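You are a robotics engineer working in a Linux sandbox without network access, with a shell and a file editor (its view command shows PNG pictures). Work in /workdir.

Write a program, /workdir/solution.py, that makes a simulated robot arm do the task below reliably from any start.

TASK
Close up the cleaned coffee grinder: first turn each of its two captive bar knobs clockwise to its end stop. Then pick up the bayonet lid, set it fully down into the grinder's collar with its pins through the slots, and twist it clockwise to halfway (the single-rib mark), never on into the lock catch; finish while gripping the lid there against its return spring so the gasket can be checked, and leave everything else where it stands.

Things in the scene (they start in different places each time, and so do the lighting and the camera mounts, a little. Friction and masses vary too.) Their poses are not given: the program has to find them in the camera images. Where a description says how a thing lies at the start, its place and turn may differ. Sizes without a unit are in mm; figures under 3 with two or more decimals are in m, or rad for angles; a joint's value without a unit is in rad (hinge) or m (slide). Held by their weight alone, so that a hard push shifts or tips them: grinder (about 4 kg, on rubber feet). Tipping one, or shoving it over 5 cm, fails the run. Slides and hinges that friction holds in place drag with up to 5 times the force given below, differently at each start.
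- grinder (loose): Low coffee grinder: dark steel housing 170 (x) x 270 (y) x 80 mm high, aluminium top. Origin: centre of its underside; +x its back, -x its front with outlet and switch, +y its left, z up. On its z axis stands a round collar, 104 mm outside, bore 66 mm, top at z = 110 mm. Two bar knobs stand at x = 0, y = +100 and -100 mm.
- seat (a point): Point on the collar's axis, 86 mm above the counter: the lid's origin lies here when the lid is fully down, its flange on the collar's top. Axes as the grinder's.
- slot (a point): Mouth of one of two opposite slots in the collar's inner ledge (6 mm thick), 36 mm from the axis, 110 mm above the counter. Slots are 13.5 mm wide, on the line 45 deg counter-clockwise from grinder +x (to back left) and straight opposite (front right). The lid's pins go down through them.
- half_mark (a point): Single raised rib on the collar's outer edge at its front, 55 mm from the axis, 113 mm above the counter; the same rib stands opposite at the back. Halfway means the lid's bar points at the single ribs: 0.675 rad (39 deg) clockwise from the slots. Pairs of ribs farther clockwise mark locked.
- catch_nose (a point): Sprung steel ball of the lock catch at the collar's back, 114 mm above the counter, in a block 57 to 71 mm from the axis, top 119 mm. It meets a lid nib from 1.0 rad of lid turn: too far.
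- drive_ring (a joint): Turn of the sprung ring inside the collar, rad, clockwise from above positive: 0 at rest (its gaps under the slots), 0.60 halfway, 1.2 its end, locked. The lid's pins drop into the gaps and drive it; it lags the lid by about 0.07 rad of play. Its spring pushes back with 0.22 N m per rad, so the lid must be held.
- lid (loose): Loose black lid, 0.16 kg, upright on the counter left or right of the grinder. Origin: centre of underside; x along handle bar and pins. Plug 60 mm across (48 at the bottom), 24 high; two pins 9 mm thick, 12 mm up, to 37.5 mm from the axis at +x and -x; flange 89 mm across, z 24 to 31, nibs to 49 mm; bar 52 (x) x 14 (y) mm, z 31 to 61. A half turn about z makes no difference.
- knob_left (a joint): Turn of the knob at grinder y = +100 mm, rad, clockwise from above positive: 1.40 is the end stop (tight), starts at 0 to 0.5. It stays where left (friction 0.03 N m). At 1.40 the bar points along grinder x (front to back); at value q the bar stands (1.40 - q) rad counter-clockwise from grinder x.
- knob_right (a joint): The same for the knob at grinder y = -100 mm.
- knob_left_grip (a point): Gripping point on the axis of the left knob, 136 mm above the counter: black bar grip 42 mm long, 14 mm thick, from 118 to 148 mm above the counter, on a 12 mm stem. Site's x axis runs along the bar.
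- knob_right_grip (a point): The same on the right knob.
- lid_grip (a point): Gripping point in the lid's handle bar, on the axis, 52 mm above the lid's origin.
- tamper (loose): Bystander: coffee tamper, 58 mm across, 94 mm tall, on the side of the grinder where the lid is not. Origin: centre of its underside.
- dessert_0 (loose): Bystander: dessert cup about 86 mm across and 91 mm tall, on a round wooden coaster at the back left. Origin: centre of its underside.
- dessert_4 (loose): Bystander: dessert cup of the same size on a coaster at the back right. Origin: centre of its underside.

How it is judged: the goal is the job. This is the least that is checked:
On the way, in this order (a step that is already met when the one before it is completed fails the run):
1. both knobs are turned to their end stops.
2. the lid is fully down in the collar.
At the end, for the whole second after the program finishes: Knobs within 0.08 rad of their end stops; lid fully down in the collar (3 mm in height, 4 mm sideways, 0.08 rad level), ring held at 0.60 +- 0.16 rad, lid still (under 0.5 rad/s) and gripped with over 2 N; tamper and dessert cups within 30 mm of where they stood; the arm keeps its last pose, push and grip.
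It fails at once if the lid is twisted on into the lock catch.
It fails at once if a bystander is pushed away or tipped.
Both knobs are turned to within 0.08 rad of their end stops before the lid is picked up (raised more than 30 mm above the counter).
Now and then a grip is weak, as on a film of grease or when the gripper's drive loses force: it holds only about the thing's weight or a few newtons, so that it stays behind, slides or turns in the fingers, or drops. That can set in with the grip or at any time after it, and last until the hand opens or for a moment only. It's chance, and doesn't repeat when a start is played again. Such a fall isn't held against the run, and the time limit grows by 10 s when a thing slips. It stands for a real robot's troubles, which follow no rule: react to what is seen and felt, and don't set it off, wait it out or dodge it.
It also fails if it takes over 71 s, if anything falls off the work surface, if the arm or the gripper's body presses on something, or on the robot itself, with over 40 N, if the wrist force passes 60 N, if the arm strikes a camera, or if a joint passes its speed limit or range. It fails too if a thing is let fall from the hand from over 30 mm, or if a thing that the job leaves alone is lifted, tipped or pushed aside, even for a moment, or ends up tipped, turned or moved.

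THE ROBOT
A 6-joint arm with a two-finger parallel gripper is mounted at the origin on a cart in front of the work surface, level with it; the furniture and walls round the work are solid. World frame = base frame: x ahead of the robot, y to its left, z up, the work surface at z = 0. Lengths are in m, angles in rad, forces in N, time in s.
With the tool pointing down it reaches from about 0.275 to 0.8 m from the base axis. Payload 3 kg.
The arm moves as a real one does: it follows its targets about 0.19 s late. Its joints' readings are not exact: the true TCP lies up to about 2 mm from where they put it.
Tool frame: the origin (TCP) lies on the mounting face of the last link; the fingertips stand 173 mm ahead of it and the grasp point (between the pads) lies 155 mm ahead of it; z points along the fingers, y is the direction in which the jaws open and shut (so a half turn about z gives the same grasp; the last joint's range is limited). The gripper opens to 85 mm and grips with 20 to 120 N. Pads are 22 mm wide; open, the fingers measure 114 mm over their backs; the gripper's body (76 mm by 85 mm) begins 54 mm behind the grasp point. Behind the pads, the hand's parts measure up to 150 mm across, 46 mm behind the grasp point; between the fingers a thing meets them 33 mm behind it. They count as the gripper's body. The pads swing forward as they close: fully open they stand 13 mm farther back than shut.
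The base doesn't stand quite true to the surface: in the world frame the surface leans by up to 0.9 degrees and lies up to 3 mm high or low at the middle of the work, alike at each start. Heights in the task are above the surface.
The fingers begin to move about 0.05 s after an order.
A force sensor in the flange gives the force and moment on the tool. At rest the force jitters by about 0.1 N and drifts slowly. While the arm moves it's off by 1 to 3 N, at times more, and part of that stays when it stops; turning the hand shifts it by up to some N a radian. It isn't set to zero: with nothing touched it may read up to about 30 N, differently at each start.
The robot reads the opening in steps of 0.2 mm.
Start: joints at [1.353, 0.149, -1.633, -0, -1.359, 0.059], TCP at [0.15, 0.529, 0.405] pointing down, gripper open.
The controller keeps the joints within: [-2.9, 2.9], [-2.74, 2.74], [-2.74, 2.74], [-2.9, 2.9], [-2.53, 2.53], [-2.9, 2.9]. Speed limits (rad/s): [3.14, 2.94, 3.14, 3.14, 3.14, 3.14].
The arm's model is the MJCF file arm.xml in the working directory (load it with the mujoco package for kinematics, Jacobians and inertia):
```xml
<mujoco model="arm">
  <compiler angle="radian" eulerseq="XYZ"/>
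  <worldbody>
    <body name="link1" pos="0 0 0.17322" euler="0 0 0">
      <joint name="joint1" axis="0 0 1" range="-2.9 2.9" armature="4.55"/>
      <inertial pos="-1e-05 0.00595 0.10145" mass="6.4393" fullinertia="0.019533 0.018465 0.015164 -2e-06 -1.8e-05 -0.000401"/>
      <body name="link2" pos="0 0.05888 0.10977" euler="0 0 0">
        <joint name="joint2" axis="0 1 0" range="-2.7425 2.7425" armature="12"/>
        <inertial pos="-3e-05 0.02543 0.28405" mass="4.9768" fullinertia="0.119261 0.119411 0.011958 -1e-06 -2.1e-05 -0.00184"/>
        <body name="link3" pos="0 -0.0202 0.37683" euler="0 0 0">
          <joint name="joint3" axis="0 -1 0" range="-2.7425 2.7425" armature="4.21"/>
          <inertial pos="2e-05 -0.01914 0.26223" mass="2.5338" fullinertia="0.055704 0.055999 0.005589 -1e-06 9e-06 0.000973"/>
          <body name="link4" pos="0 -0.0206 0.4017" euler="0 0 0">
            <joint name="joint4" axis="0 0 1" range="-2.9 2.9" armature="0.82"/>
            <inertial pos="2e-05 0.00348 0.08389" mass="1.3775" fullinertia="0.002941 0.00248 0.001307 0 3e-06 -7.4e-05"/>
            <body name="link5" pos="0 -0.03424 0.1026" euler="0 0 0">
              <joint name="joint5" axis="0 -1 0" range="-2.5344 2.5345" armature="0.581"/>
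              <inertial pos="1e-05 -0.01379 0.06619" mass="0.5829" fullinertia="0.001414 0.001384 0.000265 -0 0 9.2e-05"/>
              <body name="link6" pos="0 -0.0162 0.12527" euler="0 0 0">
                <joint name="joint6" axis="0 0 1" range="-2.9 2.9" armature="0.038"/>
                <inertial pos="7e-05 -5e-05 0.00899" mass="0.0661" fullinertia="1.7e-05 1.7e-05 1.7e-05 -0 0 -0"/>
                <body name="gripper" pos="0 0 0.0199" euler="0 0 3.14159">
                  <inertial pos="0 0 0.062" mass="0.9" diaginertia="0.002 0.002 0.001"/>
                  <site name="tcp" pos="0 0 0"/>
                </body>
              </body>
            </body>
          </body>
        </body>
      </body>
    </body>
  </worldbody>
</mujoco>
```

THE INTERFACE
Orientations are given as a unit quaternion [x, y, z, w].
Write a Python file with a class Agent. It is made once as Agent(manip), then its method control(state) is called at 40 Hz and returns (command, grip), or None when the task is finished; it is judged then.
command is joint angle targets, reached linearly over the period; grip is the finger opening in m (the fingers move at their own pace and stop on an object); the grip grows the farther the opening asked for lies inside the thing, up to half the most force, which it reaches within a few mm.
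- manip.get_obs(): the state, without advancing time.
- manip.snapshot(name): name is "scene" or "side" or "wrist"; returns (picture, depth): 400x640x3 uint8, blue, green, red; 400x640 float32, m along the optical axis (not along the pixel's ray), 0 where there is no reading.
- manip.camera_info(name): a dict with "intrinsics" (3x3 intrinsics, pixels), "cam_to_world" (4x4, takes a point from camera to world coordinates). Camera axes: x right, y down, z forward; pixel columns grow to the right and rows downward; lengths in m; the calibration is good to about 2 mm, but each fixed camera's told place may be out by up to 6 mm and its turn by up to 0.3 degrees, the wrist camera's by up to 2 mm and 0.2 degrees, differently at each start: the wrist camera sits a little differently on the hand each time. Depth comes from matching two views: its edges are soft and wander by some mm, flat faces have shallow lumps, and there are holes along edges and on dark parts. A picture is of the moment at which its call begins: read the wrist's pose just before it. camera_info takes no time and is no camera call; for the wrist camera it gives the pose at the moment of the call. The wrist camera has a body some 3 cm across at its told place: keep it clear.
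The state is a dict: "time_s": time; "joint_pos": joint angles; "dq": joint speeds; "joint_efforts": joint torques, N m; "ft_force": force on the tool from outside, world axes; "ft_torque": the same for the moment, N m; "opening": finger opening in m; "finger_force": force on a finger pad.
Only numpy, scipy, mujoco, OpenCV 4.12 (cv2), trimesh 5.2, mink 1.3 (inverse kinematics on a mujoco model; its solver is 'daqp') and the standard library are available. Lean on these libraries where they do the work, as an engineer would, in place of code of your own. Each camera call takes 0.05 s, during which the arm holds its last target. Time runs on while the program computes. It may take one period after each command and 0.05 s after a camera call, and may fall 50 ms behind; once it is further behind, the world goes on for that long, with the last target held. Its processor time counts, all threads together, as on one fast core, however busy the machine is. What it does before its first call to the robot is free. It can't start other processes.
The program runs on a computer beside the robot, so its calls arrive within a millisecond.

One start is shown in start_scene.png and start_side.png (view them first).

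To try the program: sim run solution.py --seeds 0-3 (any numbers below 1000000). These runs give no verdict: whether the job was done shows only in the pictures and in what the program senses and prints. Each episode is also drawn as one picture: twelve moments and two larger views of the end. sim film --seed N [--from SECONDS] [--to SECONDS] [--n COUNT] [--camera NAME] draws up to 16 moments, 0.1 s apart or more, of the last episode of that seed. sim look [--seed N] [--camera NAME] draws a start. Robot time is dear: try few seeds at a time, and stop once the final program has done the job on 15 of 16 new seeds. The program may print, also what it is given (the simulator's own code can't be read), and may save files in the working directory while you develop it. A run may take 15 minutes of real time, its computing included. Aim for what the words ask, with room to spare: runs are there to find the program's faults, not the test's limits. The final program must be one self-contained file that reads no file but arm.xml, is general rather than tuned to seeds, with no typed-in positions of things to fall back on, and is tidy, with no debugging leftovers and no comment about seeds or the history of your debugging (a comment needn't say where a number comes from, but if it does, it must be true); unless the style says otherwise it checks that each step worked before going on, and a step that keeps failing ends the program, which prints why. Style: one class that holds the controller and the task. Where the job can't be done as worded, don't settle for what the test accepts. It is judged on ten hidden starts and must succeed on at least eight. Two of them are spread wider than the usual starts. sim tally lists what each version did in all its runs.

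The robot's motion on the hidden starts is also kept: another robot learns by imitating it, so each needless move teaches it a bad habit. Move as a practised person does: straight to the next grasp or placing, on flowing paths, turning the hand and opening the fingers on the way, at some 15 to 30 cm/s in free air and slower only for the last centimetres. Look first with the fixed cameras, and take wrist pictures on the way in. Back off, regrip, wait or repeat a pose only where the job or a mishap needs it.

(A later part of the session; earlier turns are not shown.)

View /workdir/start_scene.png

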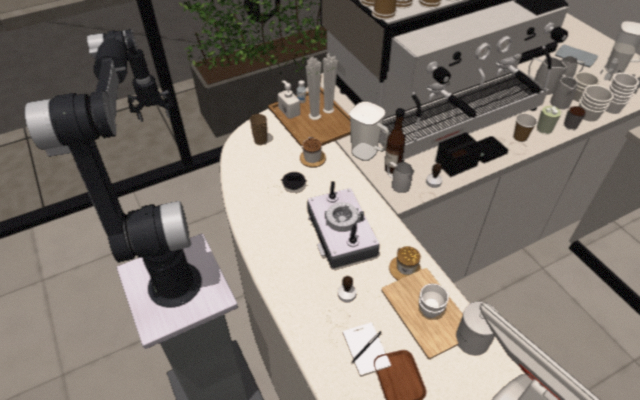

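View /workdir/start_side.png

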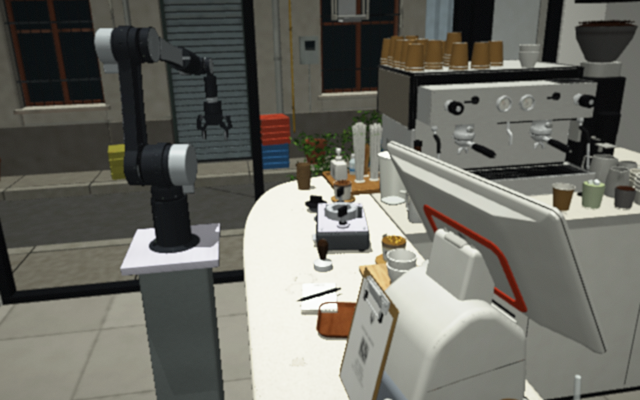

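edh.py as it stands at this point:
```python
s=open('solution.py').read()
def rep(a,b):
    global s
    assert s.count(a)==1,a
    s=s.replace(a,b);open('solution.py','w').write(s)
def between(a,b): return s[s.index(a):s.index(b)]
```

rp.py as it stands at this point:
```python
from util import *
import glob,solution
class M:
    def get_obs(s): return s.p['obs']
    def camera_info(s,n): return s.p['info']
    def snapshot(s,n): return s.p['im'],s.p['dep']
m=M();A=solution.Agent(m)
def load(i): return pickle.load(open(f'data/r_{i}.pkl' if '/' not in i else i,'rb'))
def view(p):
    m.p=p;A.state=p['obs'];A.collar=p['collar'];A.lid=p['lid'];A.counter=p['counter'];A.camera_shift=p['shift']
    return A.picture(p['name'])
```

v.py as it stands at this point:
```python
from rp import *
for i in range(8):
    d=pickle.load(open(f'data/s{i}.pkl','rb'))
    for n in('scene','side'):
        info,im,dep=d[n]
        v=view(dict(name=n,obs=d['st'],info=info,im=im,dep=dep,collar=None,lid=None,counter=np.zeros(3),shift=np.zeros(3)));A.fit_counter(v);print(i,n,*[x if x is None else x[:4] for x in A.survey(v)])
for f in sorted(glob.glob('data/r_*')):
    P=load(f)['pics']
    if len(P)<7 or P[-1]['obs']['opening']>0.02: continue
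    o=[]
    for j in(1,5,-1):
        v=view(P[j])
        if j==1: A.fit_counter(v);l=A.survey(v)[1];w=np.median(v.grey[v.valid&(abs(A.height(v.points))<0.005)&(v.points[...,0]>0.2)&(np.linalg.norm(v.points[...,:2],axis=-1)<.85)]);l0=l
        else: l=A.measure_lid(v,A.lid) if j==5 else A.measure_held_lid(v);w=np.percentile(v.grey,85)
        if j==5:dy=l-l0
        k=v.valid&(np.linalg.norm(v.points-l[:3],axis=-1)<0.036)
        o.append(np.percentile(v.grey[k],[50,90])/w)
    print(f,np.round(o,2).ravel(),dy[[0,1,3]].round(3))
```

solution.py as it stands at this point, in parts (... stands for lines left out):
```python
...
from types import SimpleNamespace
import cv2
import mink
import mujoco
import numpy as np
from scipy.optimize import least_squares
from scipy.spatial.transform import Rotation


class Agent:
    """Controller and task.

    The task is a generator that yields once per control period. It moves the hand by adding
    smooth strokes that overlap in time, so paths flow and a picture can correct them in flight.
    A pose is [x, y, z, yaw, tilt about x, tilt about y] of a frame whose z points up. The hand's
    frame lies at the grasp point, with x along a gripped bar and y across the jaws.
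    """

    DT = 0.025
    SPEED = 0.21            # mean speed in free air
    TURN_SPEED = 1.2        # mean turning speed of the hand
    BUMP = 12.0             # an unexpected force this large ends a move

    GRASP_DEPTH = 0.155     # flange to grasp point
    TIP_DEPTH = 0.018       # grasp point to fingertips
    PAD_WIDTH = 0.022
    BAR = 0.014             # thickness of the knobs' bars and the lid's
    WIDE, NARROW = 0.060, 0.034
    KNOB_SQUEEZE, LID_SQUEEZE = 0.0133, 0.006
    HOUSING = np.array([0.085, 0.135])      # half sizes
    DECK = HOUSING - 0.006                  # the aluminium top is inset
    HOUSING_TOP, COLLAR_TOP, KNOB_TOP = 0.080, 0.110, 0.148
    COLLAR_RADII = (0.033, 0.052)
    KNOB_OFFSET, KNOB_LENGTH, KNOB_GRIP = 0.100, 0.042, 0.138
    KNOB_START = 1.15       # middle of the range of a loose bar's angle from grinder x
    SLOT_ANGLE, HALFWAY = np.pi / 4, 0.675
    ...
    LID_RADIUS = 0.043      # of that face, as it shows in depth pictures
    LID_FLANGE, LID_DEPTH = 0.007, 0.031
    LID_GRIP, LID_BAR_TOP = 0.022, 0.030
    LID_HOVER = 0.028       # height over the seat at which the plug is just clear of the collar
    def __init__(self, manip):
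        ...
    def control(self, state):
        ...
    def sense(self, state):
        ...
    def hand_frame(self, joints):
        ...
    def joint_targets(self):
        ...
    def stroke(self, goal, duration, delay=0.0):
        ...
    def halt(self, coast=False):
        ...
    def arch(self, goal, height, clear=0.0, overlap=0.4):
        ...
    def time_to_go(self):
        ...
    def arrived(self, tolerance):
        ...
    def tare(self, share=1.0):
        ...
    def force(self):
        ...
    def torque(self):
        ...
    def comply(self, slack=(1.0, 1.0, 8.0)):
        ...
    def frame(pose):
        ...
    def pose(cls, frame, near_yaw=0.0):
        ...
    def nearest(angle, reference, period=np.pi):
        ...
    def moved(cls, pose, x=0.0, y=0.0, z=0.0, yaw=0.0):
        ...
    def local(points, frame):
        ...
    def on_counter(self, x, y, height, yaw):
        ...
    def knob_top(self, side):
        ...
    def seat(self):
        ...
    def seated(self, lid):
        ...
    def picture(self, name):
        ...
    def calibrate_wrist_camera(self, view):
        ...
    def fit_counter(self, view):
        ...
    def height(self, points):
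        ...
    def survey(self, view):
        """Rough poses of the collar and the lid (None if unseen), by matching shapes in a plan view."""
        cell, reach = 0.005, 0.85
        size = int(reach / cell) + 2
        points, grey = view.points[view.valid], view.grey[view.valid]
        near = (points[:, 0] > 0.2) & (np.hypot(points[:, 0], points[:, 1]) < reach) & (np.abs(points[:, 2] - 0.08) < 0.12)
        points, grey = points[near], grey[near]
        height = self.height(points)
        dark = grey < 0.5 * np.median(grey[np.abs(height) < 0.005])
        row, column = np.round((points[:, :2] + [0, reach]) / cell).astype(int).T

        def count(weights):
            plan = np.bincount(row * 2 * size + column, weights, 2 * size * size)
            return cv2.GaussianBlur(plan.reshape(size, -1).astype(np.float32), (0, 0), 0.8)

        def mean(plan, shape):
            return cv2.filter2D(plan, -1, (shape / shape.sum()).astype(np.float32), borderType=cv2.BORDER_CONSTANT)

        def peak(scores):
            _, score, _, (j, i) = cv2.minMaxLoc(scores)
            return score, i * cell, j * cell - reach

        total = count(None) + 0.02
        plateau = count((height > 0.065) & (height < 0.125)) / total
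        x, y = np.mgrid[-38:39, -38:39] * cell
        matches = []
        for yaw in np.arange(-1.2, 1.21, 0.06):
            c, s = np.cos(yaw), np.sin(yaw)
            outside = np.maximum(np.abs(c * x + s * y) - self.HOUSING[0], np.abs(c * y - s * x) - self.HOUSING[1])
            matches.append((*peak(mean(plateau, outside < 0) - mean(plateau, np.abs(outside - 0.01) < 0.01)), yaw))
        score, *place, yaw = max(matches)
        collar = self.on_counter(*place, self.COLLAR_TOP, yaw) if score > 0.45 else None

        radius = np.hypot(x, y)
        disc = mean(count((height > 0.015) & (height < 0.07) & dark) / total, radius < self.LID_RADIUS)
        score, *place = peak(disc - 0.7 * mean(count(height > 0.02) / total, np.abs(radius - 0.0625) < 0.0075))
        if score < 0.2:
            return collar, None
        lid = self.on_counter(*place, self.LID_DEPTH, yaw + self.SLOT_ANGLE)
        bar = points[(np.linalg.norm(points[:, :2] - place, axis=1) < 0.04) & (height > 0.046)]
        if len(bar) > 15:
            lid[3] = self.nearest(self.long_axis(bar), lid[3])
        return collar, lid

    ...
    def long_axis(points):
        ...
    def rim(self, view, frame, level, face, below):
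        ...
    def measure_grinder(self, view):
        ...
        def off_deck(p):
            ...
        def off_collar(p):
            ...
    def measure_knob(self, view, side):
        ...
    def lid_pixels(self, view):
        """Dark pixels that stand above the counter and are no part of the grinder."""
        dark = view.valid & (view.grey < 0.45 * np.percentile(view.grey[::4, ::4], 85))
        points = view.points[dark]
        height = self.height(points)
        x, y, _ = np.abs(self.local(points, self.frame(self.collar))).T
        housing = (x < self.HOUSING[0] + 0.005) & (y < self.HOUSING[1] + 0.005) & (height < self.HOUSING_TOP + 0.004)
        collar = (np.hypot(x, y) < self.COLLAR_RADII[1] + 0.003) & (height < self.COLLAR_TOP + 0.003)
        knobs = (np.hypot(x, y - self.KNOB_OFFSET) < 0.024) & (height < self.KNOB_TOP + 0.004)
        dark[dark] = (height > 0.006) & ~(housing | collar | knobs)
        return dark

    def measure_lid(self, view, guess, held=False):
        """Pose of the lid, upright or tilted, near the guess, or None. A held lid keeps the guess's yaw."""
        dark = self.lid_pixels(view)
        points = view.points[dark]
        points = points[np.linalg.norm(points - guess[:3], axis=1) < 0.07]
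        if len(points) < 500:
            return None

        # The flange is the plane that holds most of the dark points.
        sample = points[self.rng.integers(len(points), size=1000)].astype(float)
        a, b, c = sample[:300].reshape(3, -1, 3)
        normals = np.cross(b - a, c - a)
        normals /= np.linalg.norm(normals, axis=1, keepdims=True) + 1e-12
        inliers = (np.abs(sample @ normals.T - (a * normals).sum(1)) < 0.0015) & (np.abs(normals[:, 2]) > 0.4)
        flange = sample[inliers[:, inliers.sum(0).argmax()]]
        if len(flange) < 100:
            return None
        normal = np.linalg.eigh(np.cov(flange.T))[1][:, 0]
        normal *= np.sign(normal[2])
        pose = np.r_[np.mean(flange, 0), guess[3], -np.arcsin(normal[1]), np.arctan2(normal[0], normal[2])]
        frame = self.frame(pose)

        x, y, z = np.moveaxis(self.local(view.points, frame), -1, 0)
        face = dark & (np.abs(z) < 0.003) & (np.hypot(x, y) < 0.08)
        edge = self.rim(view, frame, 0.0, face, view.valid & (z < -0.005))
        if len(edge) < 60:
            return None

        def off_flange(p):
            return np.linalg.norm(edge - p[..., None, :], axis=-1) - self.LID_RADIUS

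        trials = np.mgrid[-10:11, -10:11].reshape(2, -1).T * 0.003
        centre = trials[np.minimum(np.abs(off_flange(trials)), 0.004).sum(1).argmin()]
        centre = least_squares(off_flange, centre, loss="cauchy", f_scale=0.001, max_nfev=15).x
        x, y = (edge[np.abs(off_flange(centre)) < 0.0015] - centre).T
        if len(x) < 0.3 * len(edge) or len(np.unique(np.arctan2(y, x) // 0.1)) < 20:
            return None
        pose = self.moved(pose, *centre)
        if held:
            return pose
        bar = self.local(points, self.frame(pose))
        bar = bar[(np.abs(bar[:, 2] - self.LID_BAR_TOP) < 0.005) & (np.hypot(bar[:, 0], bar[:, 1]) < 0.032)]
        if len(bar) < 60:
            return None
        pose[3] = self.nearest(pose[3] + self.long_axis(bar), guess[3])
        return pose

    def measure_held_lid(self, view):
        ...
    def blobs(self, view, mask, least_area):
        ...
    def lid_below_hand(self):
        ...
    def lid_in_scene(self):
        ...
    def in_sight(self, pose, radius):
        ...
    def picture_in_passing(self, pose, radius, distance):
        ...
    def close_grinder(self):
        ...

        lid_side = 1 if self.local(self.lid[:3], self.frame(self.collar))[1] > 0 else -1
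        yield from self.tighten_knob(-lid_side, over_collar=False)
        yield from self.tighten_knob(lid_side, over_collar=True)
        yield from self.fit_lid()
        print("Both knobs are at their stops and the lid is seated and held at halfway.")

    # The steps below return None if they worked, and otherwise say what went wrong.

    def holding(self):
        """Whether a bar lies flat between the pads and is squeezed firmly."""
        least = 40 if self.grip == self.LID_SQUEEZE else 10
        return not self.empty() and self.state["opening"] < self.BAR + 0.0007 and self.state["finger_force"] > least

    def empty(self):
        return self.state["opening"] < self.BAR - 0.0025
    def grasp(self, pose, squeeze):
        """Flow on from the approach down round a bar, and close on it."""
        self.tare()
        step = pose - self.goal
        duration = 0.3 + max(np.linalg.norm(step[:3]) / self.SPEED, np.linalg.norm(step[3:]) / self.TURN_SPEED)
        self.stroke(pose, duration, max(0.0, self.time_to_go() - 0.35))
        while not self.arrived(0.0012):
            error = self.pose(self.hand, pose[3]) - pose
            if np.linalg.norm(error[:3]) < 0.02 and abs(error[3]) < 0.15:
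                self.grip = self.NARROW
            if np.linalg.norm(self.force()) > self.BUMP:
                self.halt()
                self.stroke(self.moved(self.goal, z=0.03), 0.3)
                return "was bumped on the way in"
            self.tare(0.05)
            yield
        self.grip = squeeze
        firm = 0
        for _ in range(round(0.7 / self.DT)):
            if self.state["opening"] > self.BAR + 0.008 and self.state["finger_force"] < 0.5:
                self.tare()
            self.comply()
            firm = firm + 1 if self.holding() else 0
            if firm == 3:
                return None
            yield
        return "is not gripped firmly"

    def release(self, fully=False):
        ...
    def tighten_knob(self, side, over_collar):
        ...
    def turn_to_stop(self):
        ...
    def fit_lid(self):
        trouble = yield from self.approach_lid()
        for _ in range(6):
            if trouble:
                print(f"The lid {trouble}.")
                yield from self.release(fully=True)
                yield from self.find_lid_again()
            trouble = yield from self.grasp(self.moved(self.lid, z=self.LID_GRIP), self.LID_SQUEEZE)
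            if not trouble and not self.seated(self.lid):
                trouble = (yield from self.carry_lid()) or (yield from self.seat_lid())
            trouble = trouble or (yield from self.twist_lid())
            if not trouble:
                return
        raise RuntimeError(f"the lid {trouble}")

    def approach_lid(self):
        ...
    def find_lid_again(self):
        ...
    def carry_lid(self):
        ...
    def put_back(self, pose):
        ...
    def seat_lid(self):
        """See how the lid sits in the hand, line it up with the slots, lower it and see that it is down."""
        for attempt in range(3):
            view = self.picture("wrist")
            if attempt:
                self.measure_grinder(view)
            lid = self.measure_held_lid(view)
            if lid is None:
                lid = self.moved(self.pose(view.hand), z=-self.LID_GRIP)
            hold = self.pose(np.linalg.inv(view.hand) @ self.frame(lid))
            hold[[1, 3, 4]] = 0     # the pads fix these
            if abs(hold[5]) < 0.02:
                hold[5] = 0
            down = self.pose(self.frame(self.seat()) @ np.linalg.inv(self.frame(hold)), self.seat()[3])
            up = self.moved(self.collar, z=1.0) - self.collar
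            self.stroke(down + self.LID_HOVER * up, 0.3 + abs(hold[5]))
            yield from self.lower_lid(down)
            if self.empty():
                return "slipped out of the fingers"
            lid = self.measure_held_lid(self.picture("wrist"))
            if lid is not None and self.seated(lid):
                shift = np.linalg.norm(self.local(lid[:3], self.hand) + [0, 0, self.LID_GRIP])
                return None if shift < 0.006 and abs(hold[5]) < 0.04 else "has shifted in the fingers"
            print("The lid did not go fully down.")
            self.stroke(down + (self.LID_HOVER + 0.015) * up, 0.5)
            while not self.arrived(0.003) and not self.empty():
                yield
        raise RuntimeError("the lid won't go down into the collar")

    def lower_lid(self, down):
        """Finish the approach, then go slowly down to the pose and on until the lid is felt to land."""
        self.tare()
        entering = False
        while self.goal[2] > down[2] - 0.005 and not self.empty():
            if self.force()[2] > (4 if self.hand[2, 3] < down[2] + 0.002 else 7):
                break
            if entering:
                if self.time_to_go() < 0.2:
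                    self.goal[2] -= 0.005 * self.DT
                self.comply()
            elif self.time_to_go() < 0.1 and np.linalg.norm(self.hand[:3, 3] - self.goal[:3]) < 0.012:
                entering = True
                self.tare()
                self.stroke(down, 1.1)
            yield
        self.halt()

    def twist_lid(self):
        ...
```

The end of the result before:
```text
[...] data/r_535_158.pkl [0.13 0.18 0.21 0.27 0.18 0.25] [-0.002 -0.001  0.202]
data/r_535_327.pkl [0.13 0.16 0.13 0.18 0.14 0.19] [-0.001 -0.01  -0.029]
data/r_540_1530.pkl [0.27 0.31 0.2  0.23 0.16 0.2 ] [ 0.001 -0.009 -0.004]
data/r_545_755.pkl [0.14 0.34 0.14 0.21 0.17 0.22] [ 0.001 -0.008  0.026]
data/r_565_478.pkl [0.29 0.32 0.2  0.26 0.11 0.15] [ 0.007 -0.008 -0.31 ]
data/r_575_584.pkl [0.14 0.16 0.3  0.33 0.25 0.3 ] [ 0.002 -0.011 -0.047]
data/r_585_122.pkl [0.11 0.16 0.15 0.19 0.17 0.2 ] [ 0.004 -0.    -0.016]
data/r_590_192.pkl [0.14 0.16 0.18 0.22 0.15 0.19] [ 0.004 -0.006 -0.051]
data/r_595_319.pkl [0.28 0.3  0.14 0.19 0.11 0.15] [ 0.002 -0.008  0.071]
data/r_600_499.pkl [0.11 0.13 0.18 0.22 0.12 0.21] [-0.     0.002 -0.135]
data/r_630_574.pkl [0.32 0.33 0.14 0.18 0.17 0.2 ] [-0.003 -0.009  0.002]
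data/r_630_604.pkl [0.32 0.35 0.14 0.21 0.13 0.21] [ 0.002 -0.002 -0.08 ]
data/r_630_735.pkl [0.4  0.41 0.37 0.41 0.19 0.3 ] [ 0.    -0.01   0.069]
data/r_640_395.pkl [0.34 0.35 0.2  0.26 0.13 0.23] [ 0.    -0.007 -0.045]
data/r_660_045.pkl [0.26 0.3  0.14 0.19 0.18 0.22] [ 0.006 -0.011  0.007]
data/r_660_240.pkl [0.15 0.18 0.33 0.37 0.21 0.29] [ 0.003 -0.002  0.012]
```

```bash
cd /workdir; python - <<'E'
from edh import *
rep("grey < 0.5 * np.median","grey < 0.65 * np.median")
rep("view.grey < 0.45 * np.percentile","view.grey < 0.62 * np.percentile")
rep('''        if len(bar) < 60:
            return None
''','''        if len(bar) < 60 or abs(np.median(bar[:, 2]) - self.LID_BAR_TOP) > 0.003:
            return None     # the plug of an overturned lid stands lower than the bar
''')
rep("self.stroke(down, 1.1)","self.stroke(down, 0.1 + abs(self.goal[2] - down[2]) / self.ENTRY_SPEED)")
rep("    TURN_SPEED = 1.2 ","    ENTRY_SPEED = 0.028     # mean speed of the lid going into the collar\n    TURN_SPEED = 1.2 ")
rep('''            if not trouble and not self.seated(self.lid):
''','''            if not trouble and self.seated(self.lid):
                self.halt()
                yield from self.lower_lid(self.goal.copy())
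            elif not trouble:
''')
rep('''        """Finish the approach, then go slowly down to the pose and on until the lid is felt to land."""
        self.tare()
        entering = False
''','''        """Finish any approach, then go slowly down to the pose and on until the lid is felt to land."""
        entering = not self.strokes
''')
rep('''            yield from self.lower_lid(down)
''','''            self.tare()
            yield from self.lower_lid(down)
''')
rep('''    # The steps below return None if they worked, and otherwise say what went wrong.

''','')
rep('''    A pose is [x''','''    A step that can fail returns None if it worked, and otherwise says what went wrong.

    A pose is [x''')
E
cat > v.py <<'E'
from rp import *
bad=0
for f in sorted(glob.glob('data/r_*'))+sorted(glob.glob('data/drop/*')):
    P=load(f)['pics']
    v=view(P[1]);A.fit_counter(v);c,l=A.survey(v)
    v.valid&=np.linalg.norm(v.points[...,:2]-l[:2],axis=-1)>0.06;l2=A.survey(v)[1]
    o=''
    for p in P[5:]:
        if p['name']!='wrist':continue
        v=view(p)
        r=A.measure_held_lid(v) if p['obs']['opening']<0.02 else A.measure_lid(v,A.lid)
        o+='-' if r is None else '+' if np.hypot(*r[4:])<0.035 else 'T'
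    print(f,(l-P[2]['lid'])[[0,1,3]].round(3),l2,o)
E
python v.py; cat solution.py
```

```text
data/r_455_888.pkl [0.    0.005 0.   ] [ 0.585  -0.525   0.0384  0.4854 -0.0134  0.0022] ++-++
data/r_470_243.pkl [0. 0. 0.] [ 0.685   0.36    0.0262  0.6654 -0.0137  0.0009] ++++-+++
data/r_470_637.pkl [0.    0.005 0.   ] [ 0.7    -0.26    0.0329  1.9546 -0.0116  0.0002] +++++
data/r_505_1472.pkl [0. 0. 0.] [ 0.665   0.38    0.0203  0.7254 -0.0129 -0.0018] +++++
data/r_505_632.pkl [0. 0. 0.] [ 0.645  -0.27    0.0382  0.9132 -0.0105 -0.0034] ++++++++
data/r_505_663.pkl [0. 0. 0.] [ 0.71    0.395   0.0263  0.6654 -0.0086 -0.0028] +++++
data/r_515_313.pkl [0. 0. 0.] [ 0.68   -0.275   0.0396  1.2932 -0.0156 -0.0086] +++++
data/r_520_1263.pkl [ 0.005  0.005 -0.002] [ 0.725   0.36    0.0328 -0.3581 -0.0145 -0.0062] +++++
data/r_525_494.pkl [0.005 0.    0.   ] [ 0.655   0.405   0.0184  0.4854 -0.0151  0.0016] +++++
data/r_535_158.pkl [0.    0.005 0.   ] [ 0.685   0.365   0.0301  1.0854 -0.0098 -0.0014] +++++++
data/r_535_327.pkl [0.    0.005 0.   ] [ 0.685   0.37    0.0262 -0.3    -0.0131 -0.0051] +++++
data/r_540_1530.pkl [0. 0. 0.] [ 0.69    0.37    0.0296  0.5454 -0.01   -0.006 ] +++++
data/r_545_755.pkl [0. 0. 0.] [ 0.65    0.315   0.043  -0.7475 -0.0082 -0.0057] +++++
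data/r_555_539.pkl [0. 0. 0.] [ 0.73    0.365   0.0195  0.8454 -0.0151 -0.0028] ---------
data/r_565_478.pkl [0. 0. 0.] [ 0.67    0.405   0.0218  0.8454 -0.0114  0.0015] +++++
data/r_575_584.pkl [0. 0. 0.] [ 0.675   0.325   0.0384  2.4786 -0.0075 -0.0051] ++--TT+++
data/r_585_122.pkl [0.005 0.    0.   ] [ 0.705   0.37    0.0219  0.6654 -0.0115  0.0044] +++++
data/r_590_192.pkl [0.    0.005 0.   ] [ 0.72    0.355   0.0155  2.1068 -0.015  -0.0056] +++++
data/r_595_1361.pkl [0. 0. 0.] [ 0.64   -0.295   0.0411  1.5054 -0.0131  0.0015] ---------
data/r_595_319.pkl [0.    0.005 0.   ] [ 0.705   0.37    0.0223 -0.6332 -0.0105  0.0012] ++++++
data/r_600_499.pkl [0.005 0.005 0.   ] [ 0.71    0.36    0.0264  0.4854 -0.0134 -0.0062] +++++
data/r_605_031.pkl [0. 0. 0.] [ 0.72    0.32    0.0323 -0.5483 -0.0151 -0.0062] +--------------
data/r_630_574.pkl [0. 0. 0.] [ 0.725   0.36    0.0271 -0.523  -0.0139 -0.0054] +++++
data/r_630_604.pkl [0. 0. 0.] [ 0.67    0.37    0.0382 -0.4754 -0.0052  0.0019] +++
data/r_630_735.pkl [0. 0. 0.] [ 0.72    0.36    0.0341  0.9654 -0.0077 -0.0037] +++++++
data/r_640_395.pkl [0. 0. 0.] [ 0.71   -0.285   0.0441  1.7612 -0.0103 -0.0123] ++-++
data/r_660_045.pkl [0. 0. 0.] [ 0.66    0.365   0.0325 -0.4598 -0.0059 -0.0073] +++++
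data/r_660_240.pkl [0.005 0.    0.   ] [ 0.635   0.375   0.0339 -0.4794 -0.0089 -0.0032] +++++
data/drop/b_605.pkl [0. 0. 0.] [ 0.72    0.32    0.0323 -0.5483 -0.0151 -0.0062] +--------------
data/drop/r_595_319.pkl [0.    0.005 0.   ] [ 0.705   0.37    0.0223 -0.6332 -0.0105  0.0012] +----------
data/drop/r_605_031.pkl [0. 0. 0.] [ 0.72    0.32    0.0323 -0.5483 -0.0151 -0.0062] +--
"""Close the coffee grinder: tighten both knobs, seat the lid and hold it twisted halfway."""
from types import SimpleNamespace

import cv2
import mink
import mujoco
import numpy as np
from scipy.optimize import least_squares
from scipy.spatial.transform import Rotation


class Agent:
    """Controller and task.

    The task is a generator that yields once per control period. It moves the hand by adding
    smooth strokes that overlap in time, so paths flow and a picture can correct them in flight.
    A step that can fail returns None if it worked, and otherwise says what went wrong.

    A pose is [x, y, z, yaw, tilt about x, tilt about y] of a frame whose z points up. The hand's
    frame lies at the grasp point, with x along a gripped bar and y across the jaws.
    """

    DT = 0.025
    SPEED = 0.21            # mean speed in free air
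    ENTRY_SPEED = 0.028     # mean speed of the lid going into the collar
    TURN_SPEED = 1.2        # mean turning speed of the hand
    BUMP = 12.0             # an unexpected force this large ends a move

    GRASP_DEPTH = 0.155     # flange to grasp point
    TIP_DEPTH = 0.018       # grasp point to fingertips
    PAD_WIDTH = 0.022
    BAR = 0.014             # thickness of the knobs' bars and the lid's
    WIDE, NARROW = 0.060, 0.034
    KNOB_SQUEEZE, LID_SQUEEZE = 0.0133, 0.006

    HOUSING = np.array([0.085, 0.135])      # half sizes
    DECK = HOUSING - 0.006                  # the aluminium top is inset
    HOUSING_TOP, COLLAR_TOP, KNOB_TOP = 0.080, 0.110, 0.148
    COLLAR_RADII = (0.033, 0.052)
    KNOB_OFFSET, KNOB_LENGTH, KNOB_GRIP = 0.100, 0.042, 0.138
    KNOB_START = 1.15       # middle of the range of a loose bar's angle from grinder x
    SLOT_ANGLE, HALFWAY = np.pi / 4, 0.675

    # The lid's frame lies at the centre of its flange's top face.
    LID_RADIUS = 0.043      # of that face, as it shows in depth pictures
    LID_FLANGE, LID_DEPTH = 0.007, 0.031
    LID_GRIP, LID_BAR_TOP = 0.022, 0.030
    LID_HOVER = 0.028       # height over the seat at which the plug is just clear of the collar

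    def __init__(self, manip):
        cv2.setNumThreads(1)
        self.manip = manip
        model = mujoco.MjModel.from_xml_path("arm.xml")
        self.sensed = mink.Configuration(model)
        self.planned = mink.Configuration(model)
        self.ik_task = mink.FrameTask("tcp", "site", position_cost=1.0, orientation_cost=0.3)
        self.ik_limits = [mink.ConfigurationLimit(model, min_distance_from_limits=0.03)]
        self.tcp_to_hand = np.diag([1.0, -1.0, -1.0, 1.0])      # its own inverse
        self.tcp_to_hand[2, 3] = self.GRASP_DEPTH
        self.rng = np.random.default_rng(0)

        self.state = self.hand = self.target = self.goal = None
        self.strokes = []
        self.clock = 0.0
        self.grip = 0.085
        self.wrench = self.wrench_zero = None
        self.camera_shift = np.zeros(3)

        self.counter = np.zeros(3)      # z = a x + b y + c
        self.collar = None              # pose of the collar's top, with the grinder's yaw
        self.lid = None
        self.first_look = None          # the scene camera's picture before anything moved
        self.task = self.close_grinder()

    # ------------------------------------------------------------------ controller

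    def control(self, state):
        self.sense(state)
        try:
            next(self.task)
        except StopIteration:
            return None
        except RuntimeError as reason:
            print(f"Giving up: {reason}.")
            return None
        return self.joint_targets(), self.grip

    def sense(self, state):
        """Update the hand's frame and the smoothed wrench, in the hand's axes."""
        self.state = state
        self.hand = self.hand_frame(state["joint_pos"])
        axes = self.hand[:3, :3]
        wrench = np.r_[state["ft_force"] @ axes, state["ft_torque"] @ axes]
        if self.target is None:
            self.planned.update(np.array(state["joint_pos"]))
            self.target = self.goal = self.pose(self.hand)
            self.wrench = self.wrench_zero = wrench
        self.wrench = 0.5 * (self.wrench + wrench)

    def hand_frame(self, joints):
        self.sensed.update(np.array(joints))
        return self.sensed.get_transform_frame_to_world("tcp", "site").as_matrix() @ self.tcp_to_hand

    def joint_targets(self):
        """Advance the strokes, making up gently for time spent on pictures, and solve the IK."""
        now = self.state["time_s"] + self.DT
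        self.clock = min(now, self.clock + 1.4 * self.DT)
        self.strokes = [s for s in self.strokes if self.clock < s[0] + s[1]]
        self.target = self.goal.copy()
        for start, duration, step in self.strokes:
            phase = max(0.0, (self.clock - start) / duration)
            self.target -= step * 0.5 * (1 + np.cos(np.pi * phase))
        self.ik_task.set_target(mink.SE3.from_matrix(self.frame(self.target) @ self.tcp_to_hand))
        before = self.planned.q.copy()
        for _ in range(2):
            step = mink.solve_ik(self.planned, [self.ik_task], 1.0, "daqp", 1e-6, limits=self.ik_limits)
            self.planned.integrate_inplace(step, 1.0)
        step = self.planned.q - before
        self.planned.update(before + step / max(1.0, np.abs(step).max() / (2.7 * self.DT)))
        return self.planned.q.copy()

    def stroke(self, goal, duration, delay=0.0):
        """Add a stroke that takes the hand on from the present goal to a new one."""
        self.strokes.append((self.clock + delay, duration, goal - self.goal))
        self.goal = goal.copy()

    def halt(self, coast=False):
        """Drop all strokes and hold the hand where it is, or let it coast out without going lower."""
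        self.strokes = []
        self.goal = self.pose(self.hand, self.target[3])
        if coast:
            self.goal = np.r_[self.target[:2], max(self.target[2], self.goal[2]), self.target[3:]]

    def arch(self, goal, height, clear=0.0, overlap=0.4):
        """Go to goal over the given height, moving sideways only once above the height clear."""
        wait = 0.0
        rise = height - self.goal[2]
        if rise > 0:
            duration = 0.25 + rise / 0.3
            share = np.clip((clear - self.goal[2]) / rise, 0, 1)
            wait = duration * np.arccos(1 - 2 * share) / np.pi
            self.stroke(self.goal + [0, 0, rise, 0, 0, 0], duration)
        above = np.r_[goal[:2], height, goal[3:]]
        step = above - self.goal
        across = 0.15 + max(np.linalg.norm(step[:3]) / self.SPEED, np.linalg.norm(step[3:]) / self.TURN_SPEED, 0.2)
        self.stroke(above, across, wait)
        down = 0.35 + abs(height - goal[2]) / 0.3
        self.stroke(goal, down, wait + across - min(overlap, down, across))

    def time_to_go(self):
        return max([0.0] + [start + duration - self.clock for start, duration, _ in self.strokes])

    def arrived(self, tolerance):
        """Whether the hand has come to rest or is within the tolerance sideways; height counts less."""
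        error = (self.pose(self.hand, self.goal[3]) - self.goal) * [1, 1, 0.3, 0.03, 0.03, 0.03]
        close = np.linalg.norm(error) < tolerance
        return not self.strokes and (close or np.abs(self.state["dq"]).max() < 0.004)

    def tare(self, share=1.0):
        """Zero the force sensor. A small share each period follows its drift but lets contacts show."""
        self.wrench_zero = self.wrench_zero + share * (self.wrench - self.wrench_zero)

    def force(self):
        """Force at the fingers. Its sideways part comes from the moments, which are the cleaner signal."""
        wrench = self.wrench - self.wrench_zero
        return np.array([-wrench[4] / self.GRASP_DEPTH, wrench[3] / self.GRASP_DEPTH, wrench[2]])

    def torque(self):
        """Moment that resists a clockwise turn."""
        return self.wrench[5] - self.wrench_zero[5]

    def comply(self, slack=(1.0, 1.0, 8.0)):
        """Give way, for one period, to the part of the force that exceeds the slack."""
        force = self.force()
        excess = force - np.clip(force, -np.array(slack), slack)
        self.goal[:3] += self.hand[:3, :3] @ np.clip(2e-4 * excess, -0.01, 0.01) * self.DT

    # ------------------------------------------------------------------ geometry

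    @staticmethod
    def frame(pose):
        frame = np.eye(4)
        frame[:3, :3] = Rotation.from_euler("zxy", pose[3:]).as_matrix()
        frame[:3, 3] = pose[:3]
        return frame

    @classmethod
    def pose(cls, frame, near_yaw=0.0):
        pose = np.r_[frame[:3, 3], Rotation.from_matrix(frame[:3, :3]).as_euler("zxy")]
        pose[3] = cls.nearest(pose[3], near_yaw, 2 * np.pi)
        return pose

    @staticmethod
    def nearest(angle, reference, period=np.pi):
        return reference + (angle - reference + period / 2) % period - period / 2

    @classmethod
    def moved(cls, pose, x=0.0, y=0.0, z=0.0, yaw=0.0):
        """The pose shifted along its own axes and turned about its own z."""
        return pose + np.r_[cls.frame(pose)[:3, :3] @ [x, y, z], yaw, 0, 0]

    @staticmethod
    def local(points, frame):
        return (points - frame[:3, 3].astype(points.dtype)) @ frame[:3, :3].astype(points.dtype)

    def on_counter(self, x, y, height, yaw):
        """A pose square to the counter, at the given height above it."""
        a, b, c = self.counter
        return np.array([x, y, a * x + b * y + c + height, yaw, b, -a])

    def knob_top(self, side):
        """Where a loose knob is expected; side is +1 for the left one and -1 for the right."""
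        return self.moved(self.collar, y=side * self.KNOB_OFFSET, z=self.KNOB_TOP - self.COLLAR_TOP,
                          yaw=self.KNOB_START)

    def seat(self):
        """The lid's pose when it is fully down with its pins under the slots."""
        return self.moved(self.collar, z=self.LID_FLANGE, yaw=self.SLOT_ANGLE)

    def seated(self, lid):
        error = self.pose(np.linalg.inv(self.frame(self.seat())) @ self.frame(lid))
        return np.hypot(*error[:2]) < 0.005 and abs(error[2]) < 0.0025 and np.hypot(*error[4:]) < 0.05

    # ------------------------------------------------------------------ vision

    def picture(self, name):
        """Take a picture and lift it to world points, marking those that are not on the hand."""
        hand = self.hand_frame(self.manip.get_obs()["joint_pos"])
        info = self.manip.camera_info(name)
        image, depth = self.manip.snapshot(name)
        k, camera = np.array(info["intrinsics"]), np.array(info["cam_to_world"])
        eye = camera[:3, 3] + (hand[:3, :3] @ self.camera_shift if name == "wrist" else 0)
        to_ray = (camera[:3, :3] @ np.linalg.inv(k)).astype(np.float32)
        rows, columns = (np.arange(n, dtype=np.float32) for n in depth.shape)
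        rays = (columns[:, None] * to_ray[:, 0] + to_ray[:, 2]) + rows[:, None, None] * to_ray[:, 1]
        points = rays * depth[..., None] + eye.astype(np.float32)
        in_hand = self.local(points, hand)
        x, y, z = np.moveaxis(in_hand, -1, 0)
        own = ((z > -self.TIP_DEPTH - 0.002) & (np.abs(x) < 0.018 + 0.5 * np.maximum(z, 0)) & (np.abs(y) < 0.08)
               & ((np.abs(y) > self.state["opening"] / 2 - 0.004) | (z > 0.025)))
        return SimpleNamespace(eye=eye, rays=rays, points=points, in_hand=in_hand, hand=hand,
                               grey=cv2.cvtColor(image, cv2.COLOR_BGR2GRAY),
                               own=own & (depth > 0), valid=(depth > 0) & ~own)

    def calibrate_wrist_camera(self, view):
        """Find the error of the camera's told place from where it sees the open pads."""
        points = view.in_hand[view.own]
        points = points[np.abs(points[:, 2] - 0.005) < 0.010]
        corners = []
        for side in (-1, 1):
            pad = points[side * points[:, 1] > 0]
            inner = pad[np.abs(pad[:, 0]) < 0.006]
            if len(inner) < 10:
                return
            y = np.median(inner[:, 1])
            front = pad[np.abs(side * (pad[:, 1] - y) - 0.0065) < 0.0035]
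            if len(front) < 10:
                return
            corners.append([np.median(front[:, 0]), y, 0])
< truncated lines 291-476 >
...       return self.measure_lid(view, self.moved(self.pose(view.hand), z=-self.LID_GRIP), held=True)

    def blobs(self, view, mask, least_area):
        """Upright poses at the middles of the mask's largest patches."""
        mask = cv2.morphologyEx(mask.astype(np.uint8), cv2.MORPH_OPEN, np.ones((3, 3), np.uint8))
        _, labels, stats, _ = cv2.connectedComponentsWithStats(mask)
        areas = stats[1:, cv2.CC_STAT_AREA]
        return [np.r_[np.median(view.points[labels == i + 1], 0), self.seat()[3:]]
                for i in np.argsort(-areas)[:5] if areas[i] > least_area]

    def lid_below_hand(self):
        """Pose of the lid if a wrist picture shows it bar up, or None."""
        view = self.picture("wrist")
        for guess in self.blobs(view, self.lid_pixels(view) & (view.in_hand[..., 2] < 0), 500):
            lid = self.measure_lid(view, guess)
            if lid is not None:
                return lid
        return None

    def lid_in_scene(self):
        """Rough pose of a lid that has strayed: a new dark thing in the scene picture, or None."""
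        view = self.picture("scene")
        counter = self.counter
        self.fit_counter(view)
        new = (view.grey < 0.6 * self.first_look.grey) & (self.height(view.points) < self.KNOB_TOP)
        places = self.blobs(view, self.lid_pixels(view) & new, 60)
        lid = places[0] if places else self.survey(view)[1]
        self.counter = counter
        return lid

    def in_sight(self, pose, radius):
        """Whether the wrist camera sees a disc round the pose past the fingers."""
        eye = self.local(np.array(self.manip.camera_info("wrist")["cam_to_world"])[:3, 3], self.hand)
        turn = np.arange(8) * np.pi / 4
        rays = self.local(pose[:3], self.hand) + radius * np.c_[np.cos(turn), np.sin(turn), 0 * turn] - eye
        x, y, _ = (eye + rays * (-self.TIP_DEPTH - eye[2]) / rays[:, 2:]).T
        between = (np.abs(y) < self.state["opening"] / 2) & (x > -0.04)
        return np.all(between | (x > self.PAD_WIDTH / 2))

    def picture_in_passing(self, pose, radius, distance):
        """Take a wrist picture as soon as the hand is near the pose and has it in sight."""
        while not self.arrived(0.003):
            if np.linalg.norm(self.hand[:2, 3] - pose[:2]) < distance and self.in_sight(pose, radius):
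                break
            yield
        return self.picture("wrist")

    # ------------------------------------------------------------------ task

    def close_grinder(self):
        self.calibrate_wrist_camera(self.picture("wrist"))
        view = self.first_look = self.picture("scene")
        for spare in ("side", None):
            self.fit_counter(view)
            self.collar, self.lid = self.survey(view)
            if self.collar is not None and self.lid is not None:
                break
            if spare is None:
                raise RuntimeError("the fixed cameras don't show both grinder and lid")
            view = self.picture(spare)
        yield
        self.clock = self.state["time_s"]

        lid_side = 1 if self.local(self.lid[:3], self.frame(self.collar))[1] > 0 else -1
        yield from self.tighten_knob(-lid_side, over_collar=False)
        yield from self.tighten_knob(lid_side, over_collar=True)
        yield from self.fit_lid()
        print("Both knobs are at their stops and the lid is seated and held at halfway.")

    def holding(self):
        """Whether a bar lies flat between the pads and is squeezed firmly."""
        least = 40 if self.grip == self.LID_SQUEEZE else 10
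        return not self.empty() and self.state["opening"] < self.BAR + 0.0007 and self.state["finger_force"] > least

    def empty(self):
        return self.state["opening"] < self.BAR - 0.0025

    def grasp(self, pose, squeeze):
        """Flow on from the approach down round a bar, and close on it."""
        self.tare()
        step = pose - self.goal
        duration = 0.3 + max(np.linalg.norm(step[:3]) / self.SPEED, np.linalg.norm(step[3:]) / self.TURN_SPEED)
        self.stroke(pose, duration, max(0.0, self.time_to_go() - 0.35))
        while not self.arrived(0.0012):
            error = self.pose(self.hand, pose[3]) - pose
            if np.linalg.norm(error[:3]) < 0.02 and abs(error[3]) < 0.15:
                self.grip = self.NARROW
            if np.linalg.norm(self.force()) > self.BUMP:
                self.halt()
                self.stroke(self.moved(self.goal, z=0.03), 0.3)
                return "was bumped on the way in"
            self.tare(0.05)
            yield
        self.grip = squeeze
        firm = 0
        for _ in range(round(0.7 / self.DT)):
            if self.state["opening"] > self.BAR + 0.008 and self.state["finger_force"] < 0.5:
                self.tare()
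            self.comply()
            firm = firm + 1 if self.holding() else 0
            if firm == 3:
                return None
            yield
        return "is not gripped firmly"

    def release(self, fully=False):
        """Open the fingers and wait until they are off the bar, or fully open with the hand at rest."""
        self.grip = self.WIDE
        enough = self.WIDE - 0.002 if fully else self.BAR + 0.004
        for _ in range(round(1.0 / self.DT)):
            if self.state["opening"] > enough and (not fully or self.arrived(0.003)):
                break
            yield

    def tighten_knob(self, side, over_collar):
        name = "left" if side > 0 else "right"
        top = self.knob_top(side)
        self.grip = self.WIDE
        self.arch(self.moved(top, z=0.035), top[2] + 0.075, clear=top[2] + 0.022)
        if over_collar:     # the hand passes close to its pose for seating the lid: the best view for that
            self.measure_grinder((yield from self.picture_in_passing(self.collar, 0.0, 0.025)))
        for attempt in range(4):
            view = yield from self.picture_in_passing(self.knob_top(side), 0.023, 0.05)
            if attempt == 0 and not over_collar:
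                self.measure_grinder(view)
            knob = self.measure_knob(view, side)
            trouble = "is not to be seen"
            if knob is not None:
                grip_pose = self.moved(knob, z=self.KNOB_GRIP - self.KNOB_TOP)
                trouble = (yield from self.grasp(grip_pose, self.KNOB_SQUEEZE)) or (yield from self.turn_to_stop())
            yield from self.release(fully=bool(trouble))
            if not trouble:
                return
            print(f"The {name} knob {trouble}.")
        raise RuntimeError(f"the {name} knob {trouble}")

    def turn_to_stop(self):
        """Turn the gripped knob briskly, then slowly until its stop is felt above its drag."""
        stop = self.collar[3]
        swing = max(0.0, self.goal[3] - stop - 0.06)
        self.stroke(self.moved(self.goal, yaw=-swing), 0.15 + swing / self.TURN_SPEED)
        drag = 0.15
        trouble = "has no stop where it should be"
        while self.goal[3] > stop - 0.15:
            to_go = self.pose(self.hand, stop)[3] - stop
            if to_go > 0.06:
                drag += 0.3 * (self.torque() - drag)
            elif self.torque() > drag + 0.12 and self.holding():
                trouble = None
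                break
            if not self.holding():
                trouble = "slipped in the fingers"
                break
            if self.target[3] < stop + 0.1:
                self.goal[3] -= 0.2 * self.DT
            self.comply()
            yield
        self.halt()
        return trouble

    def fit_lid(self):
        trouble = yield from self.approach_lid()
        for _ in range(6):
            if trouble:
                print(f"The lid {trouble}.")
                yield from self.release(fully=True)
                yield from self.find_lid_again()
            trouble = yield from self.grasp(self.moved(self.lid, z=self.LID_GRIP), self.LID_SQUEEZE)
            if not trouble and self.seated(self.lid):
                self.halt()
                yield from self.lower_lid(self.goal.copy())
            elif not trouble:
                trouble = (yield from self.carry_lid()) or (yield from self.seat_lid())
            trouble = trouble or (yield from self.twist_lid())
            if not trouble:
                return
        raise RuntimeError(f"the lid {trouble}")

    def approach_lid(self):
        """Head for a point above the lid and measure the lid on the way in."""
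        hover = self.moved(self.lid, z=0.075)
        over_knobs = self.knob_top(1)[2] + 0.022
        if np.linalg.norm(hover[:2] - self.goal[:2]) > 0.05:
            self.arch(hover, max(over_knobs + 0.018, hover[2]), clear=over_knobs, overlap=0.5)
        else:
            self.arch(hover, max(self.goal[2], hover[2]), clear=hover[2] - 0.02)
        lid = self.measure_lid((yield from self.picture_in_passing(self.lid, 0.035, 0.06)), self.lid)
        if lid is None:
            return "did not show on the way in"
        self.lid = lid
        return None

    def find_lid_again(self):
        """Find where the lid has come to rest, and bring the hand over it unless it is there already."""
        last = None
        for look in range(12):
            lid = self.lid_below_hand()
            if lid is not None:
                standing = abs(self.height(lid[:3]) - self.LID_DEPTH) < 0.003 and np.hypot(*lid[4:]) < 0.05
                if standing or self.seated(lid) or (last is not None and np.linalg.norm((lid - last)[:3]) < 0.002):
                    self.lid = lid
                    overhead = np.hypot(*self.local(self.hand[:3, 3], self.frame(lid))[:2]) < 0.02
                    if overhead or not (yield from self.approach_lid()):
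                        return
            elif look in (3, 7):
                place = self.lid_in_scene()
                if place is not None and np.linalg.norm(place[:3] - self.goal[:3]) > 0.09:
                    self.lid = place
                    yield from self.approach_lid()
            last = lid
            until = self.state["time_s"] + 0.4
            while self.state["time_s"] < until or not self.arrived(0.003):
                yield
        raise RuntimeError("the lid is overturned or out of sight")

    def carry_lid(self):
        """Carry the lid over the knobs until it is nearly above the collar."""
        start = self.goal.copy()
        hover = self.moved(self.seat(), z=self.LID_GRIP + self.LID_HOVER)
        over_knobs = self.knob_top(1)[2] + self.LID_GRIP + self.LID_DEPTH
        distance = np.linalg.norm(hover[:2] - start[:2])
        if distance < 0.02:
            clear = max(hover[2], start[2] + 0.015)
            self.arch(hover, clear + 0.005, clear=clear)
        else:
            clear = start[2] + 0.06 if distance > 0.21 else over_knobs
            self.arch(hover, over_knobs + 0.015, clear=clear, overlap=0.3)
        while self.time_to_go() > 0.45:
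            if self.empty():
                self.halt(coast=True)
                return "slipped out of the fingers"
            if not self.holding() and np.linalg.norm(self.target[:2] - start[:2]) < distance / 8:
                yield from self.put_back(start)
                return "came loose as it was lifted"
            yield
        return None

    def put_back(self, pose):
        """Lower a loosely held lid to where it was picked up."""
        self.halt()
        self.stroke(pose, 0.3 + np.linalg.norm(pose[:3] - self.goal[:3]) / self.SPEED)
        while not self.arrived(0.003):
            if self.empty() or self.force()[2] > self.BUMP:
                self.halt()
                break
            yield

    def seat_lid(self):
        """See how the lid sits in the hand, line it up with the slots, lower it and see that it is down."""
        for attempt in range(3):
            view = self.picture("wrist")
            if attempt:
                self.measure_grinder(view)
            lid = self.measure_held_lid(view)
            if lid is None:
                lid = self.moved(self.pose(view.hand), z=-self.LID_GRIP)
            hold = self.pose(np.linalg.inv(view.hand) @ self.frame(lid))
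            hold[[1, 3, 4]] = 0     # the pads fix these
            if abs(hold[5]) < 0.02:
                hold[5] = 0
            down = self.pose(self.frame(self.seat()) @ np.linalg.inv(self.frame(hold)), self.seat()[3])
            up = self.moved(self.collar, z=1.0) - self.collar
            self.stroke(down + self.LID_HOVER * up, 0.3 + abs(hold[5]))
            self.tare()
            yield from self.lower_lid(down)
            if self.empty():
                return "slipped out of the fingers"
            lid = self.measure_held_lid(self.picture("wrist"))
            if lid is not None and self.seated(lid):
                shift = np.linalg.norm(self.local(lid[:3], self.hand) + [0, 0, self.LID_GRIP])
                return None if shift < 0.006 and abs(hold[5]) < 0.04 else "has shifted in the fingers"
            print("The lid did not go fully down.")
            self.stroke(down + (self.LID_HOVER + 0.015) * up, 0.5)
            while not self.arrived(0.003) and not self.empty():
                yield
        raise RuntimeError("the lid won't go down into the collar")

    def lower_lid(self, down):
        """Finish any approach, then go slowly down to the pose and on until the lid is felt to land."""
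        entering = not self.strokes
        while self.goal[2] > down[2] - 0.005 and not self.empty():
            if self.force()[2] > (4 if self.hand[2, 3] < down[2] + 0.002 else 7):
                break
            if entering:
                if self.time_to_go() < 0.2:
                    self.goal[2] -= 0.005 * self.DT
                self.comply()
            elif self.time_to_go() < 0.1 and np.linalg.norm(self.hand[:3, 3] - self.goal[:3]) < 0.012:
                entering = True
                self.tare()
                self.stroke(down, 0.1 + abs(self.goal[2] - down[2]) / self.ENTRY_SPEED)
            yield
        self.halt()

    def twist_lid(self):
        """Twist the seated lid to the single ribs, and see that it is still down and held."""
        swing = self.goal[3] - (self.seat()[3] - self.HALFWAY)
        self.stroke(self.moved(self.goal, yaw=-swing), 0.4 + abs(swing) / self.TURN_SPEED)
        drag = self.torque()
        while self.strokes or abs(self.pose(self.hand, self.goal[3])[3] - self.goal[3]) > 0.015:
            if not self.holding():
                self.halt()
                return "turned in the fingers"
            drag += 0.12 * (self.torque() - drag)
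            if self.torque() > drag + 0.4:
                self.halt()
                return "jams when twisted"
            self.comply()
            yield
        lid = self.measure_held_lid(self.picture("wrist"))
        yield
        if lid is None or not self.seated(lid):
            return "is not fully down after the twist"
        return None if self.holding() else "turned in the fingers"
```

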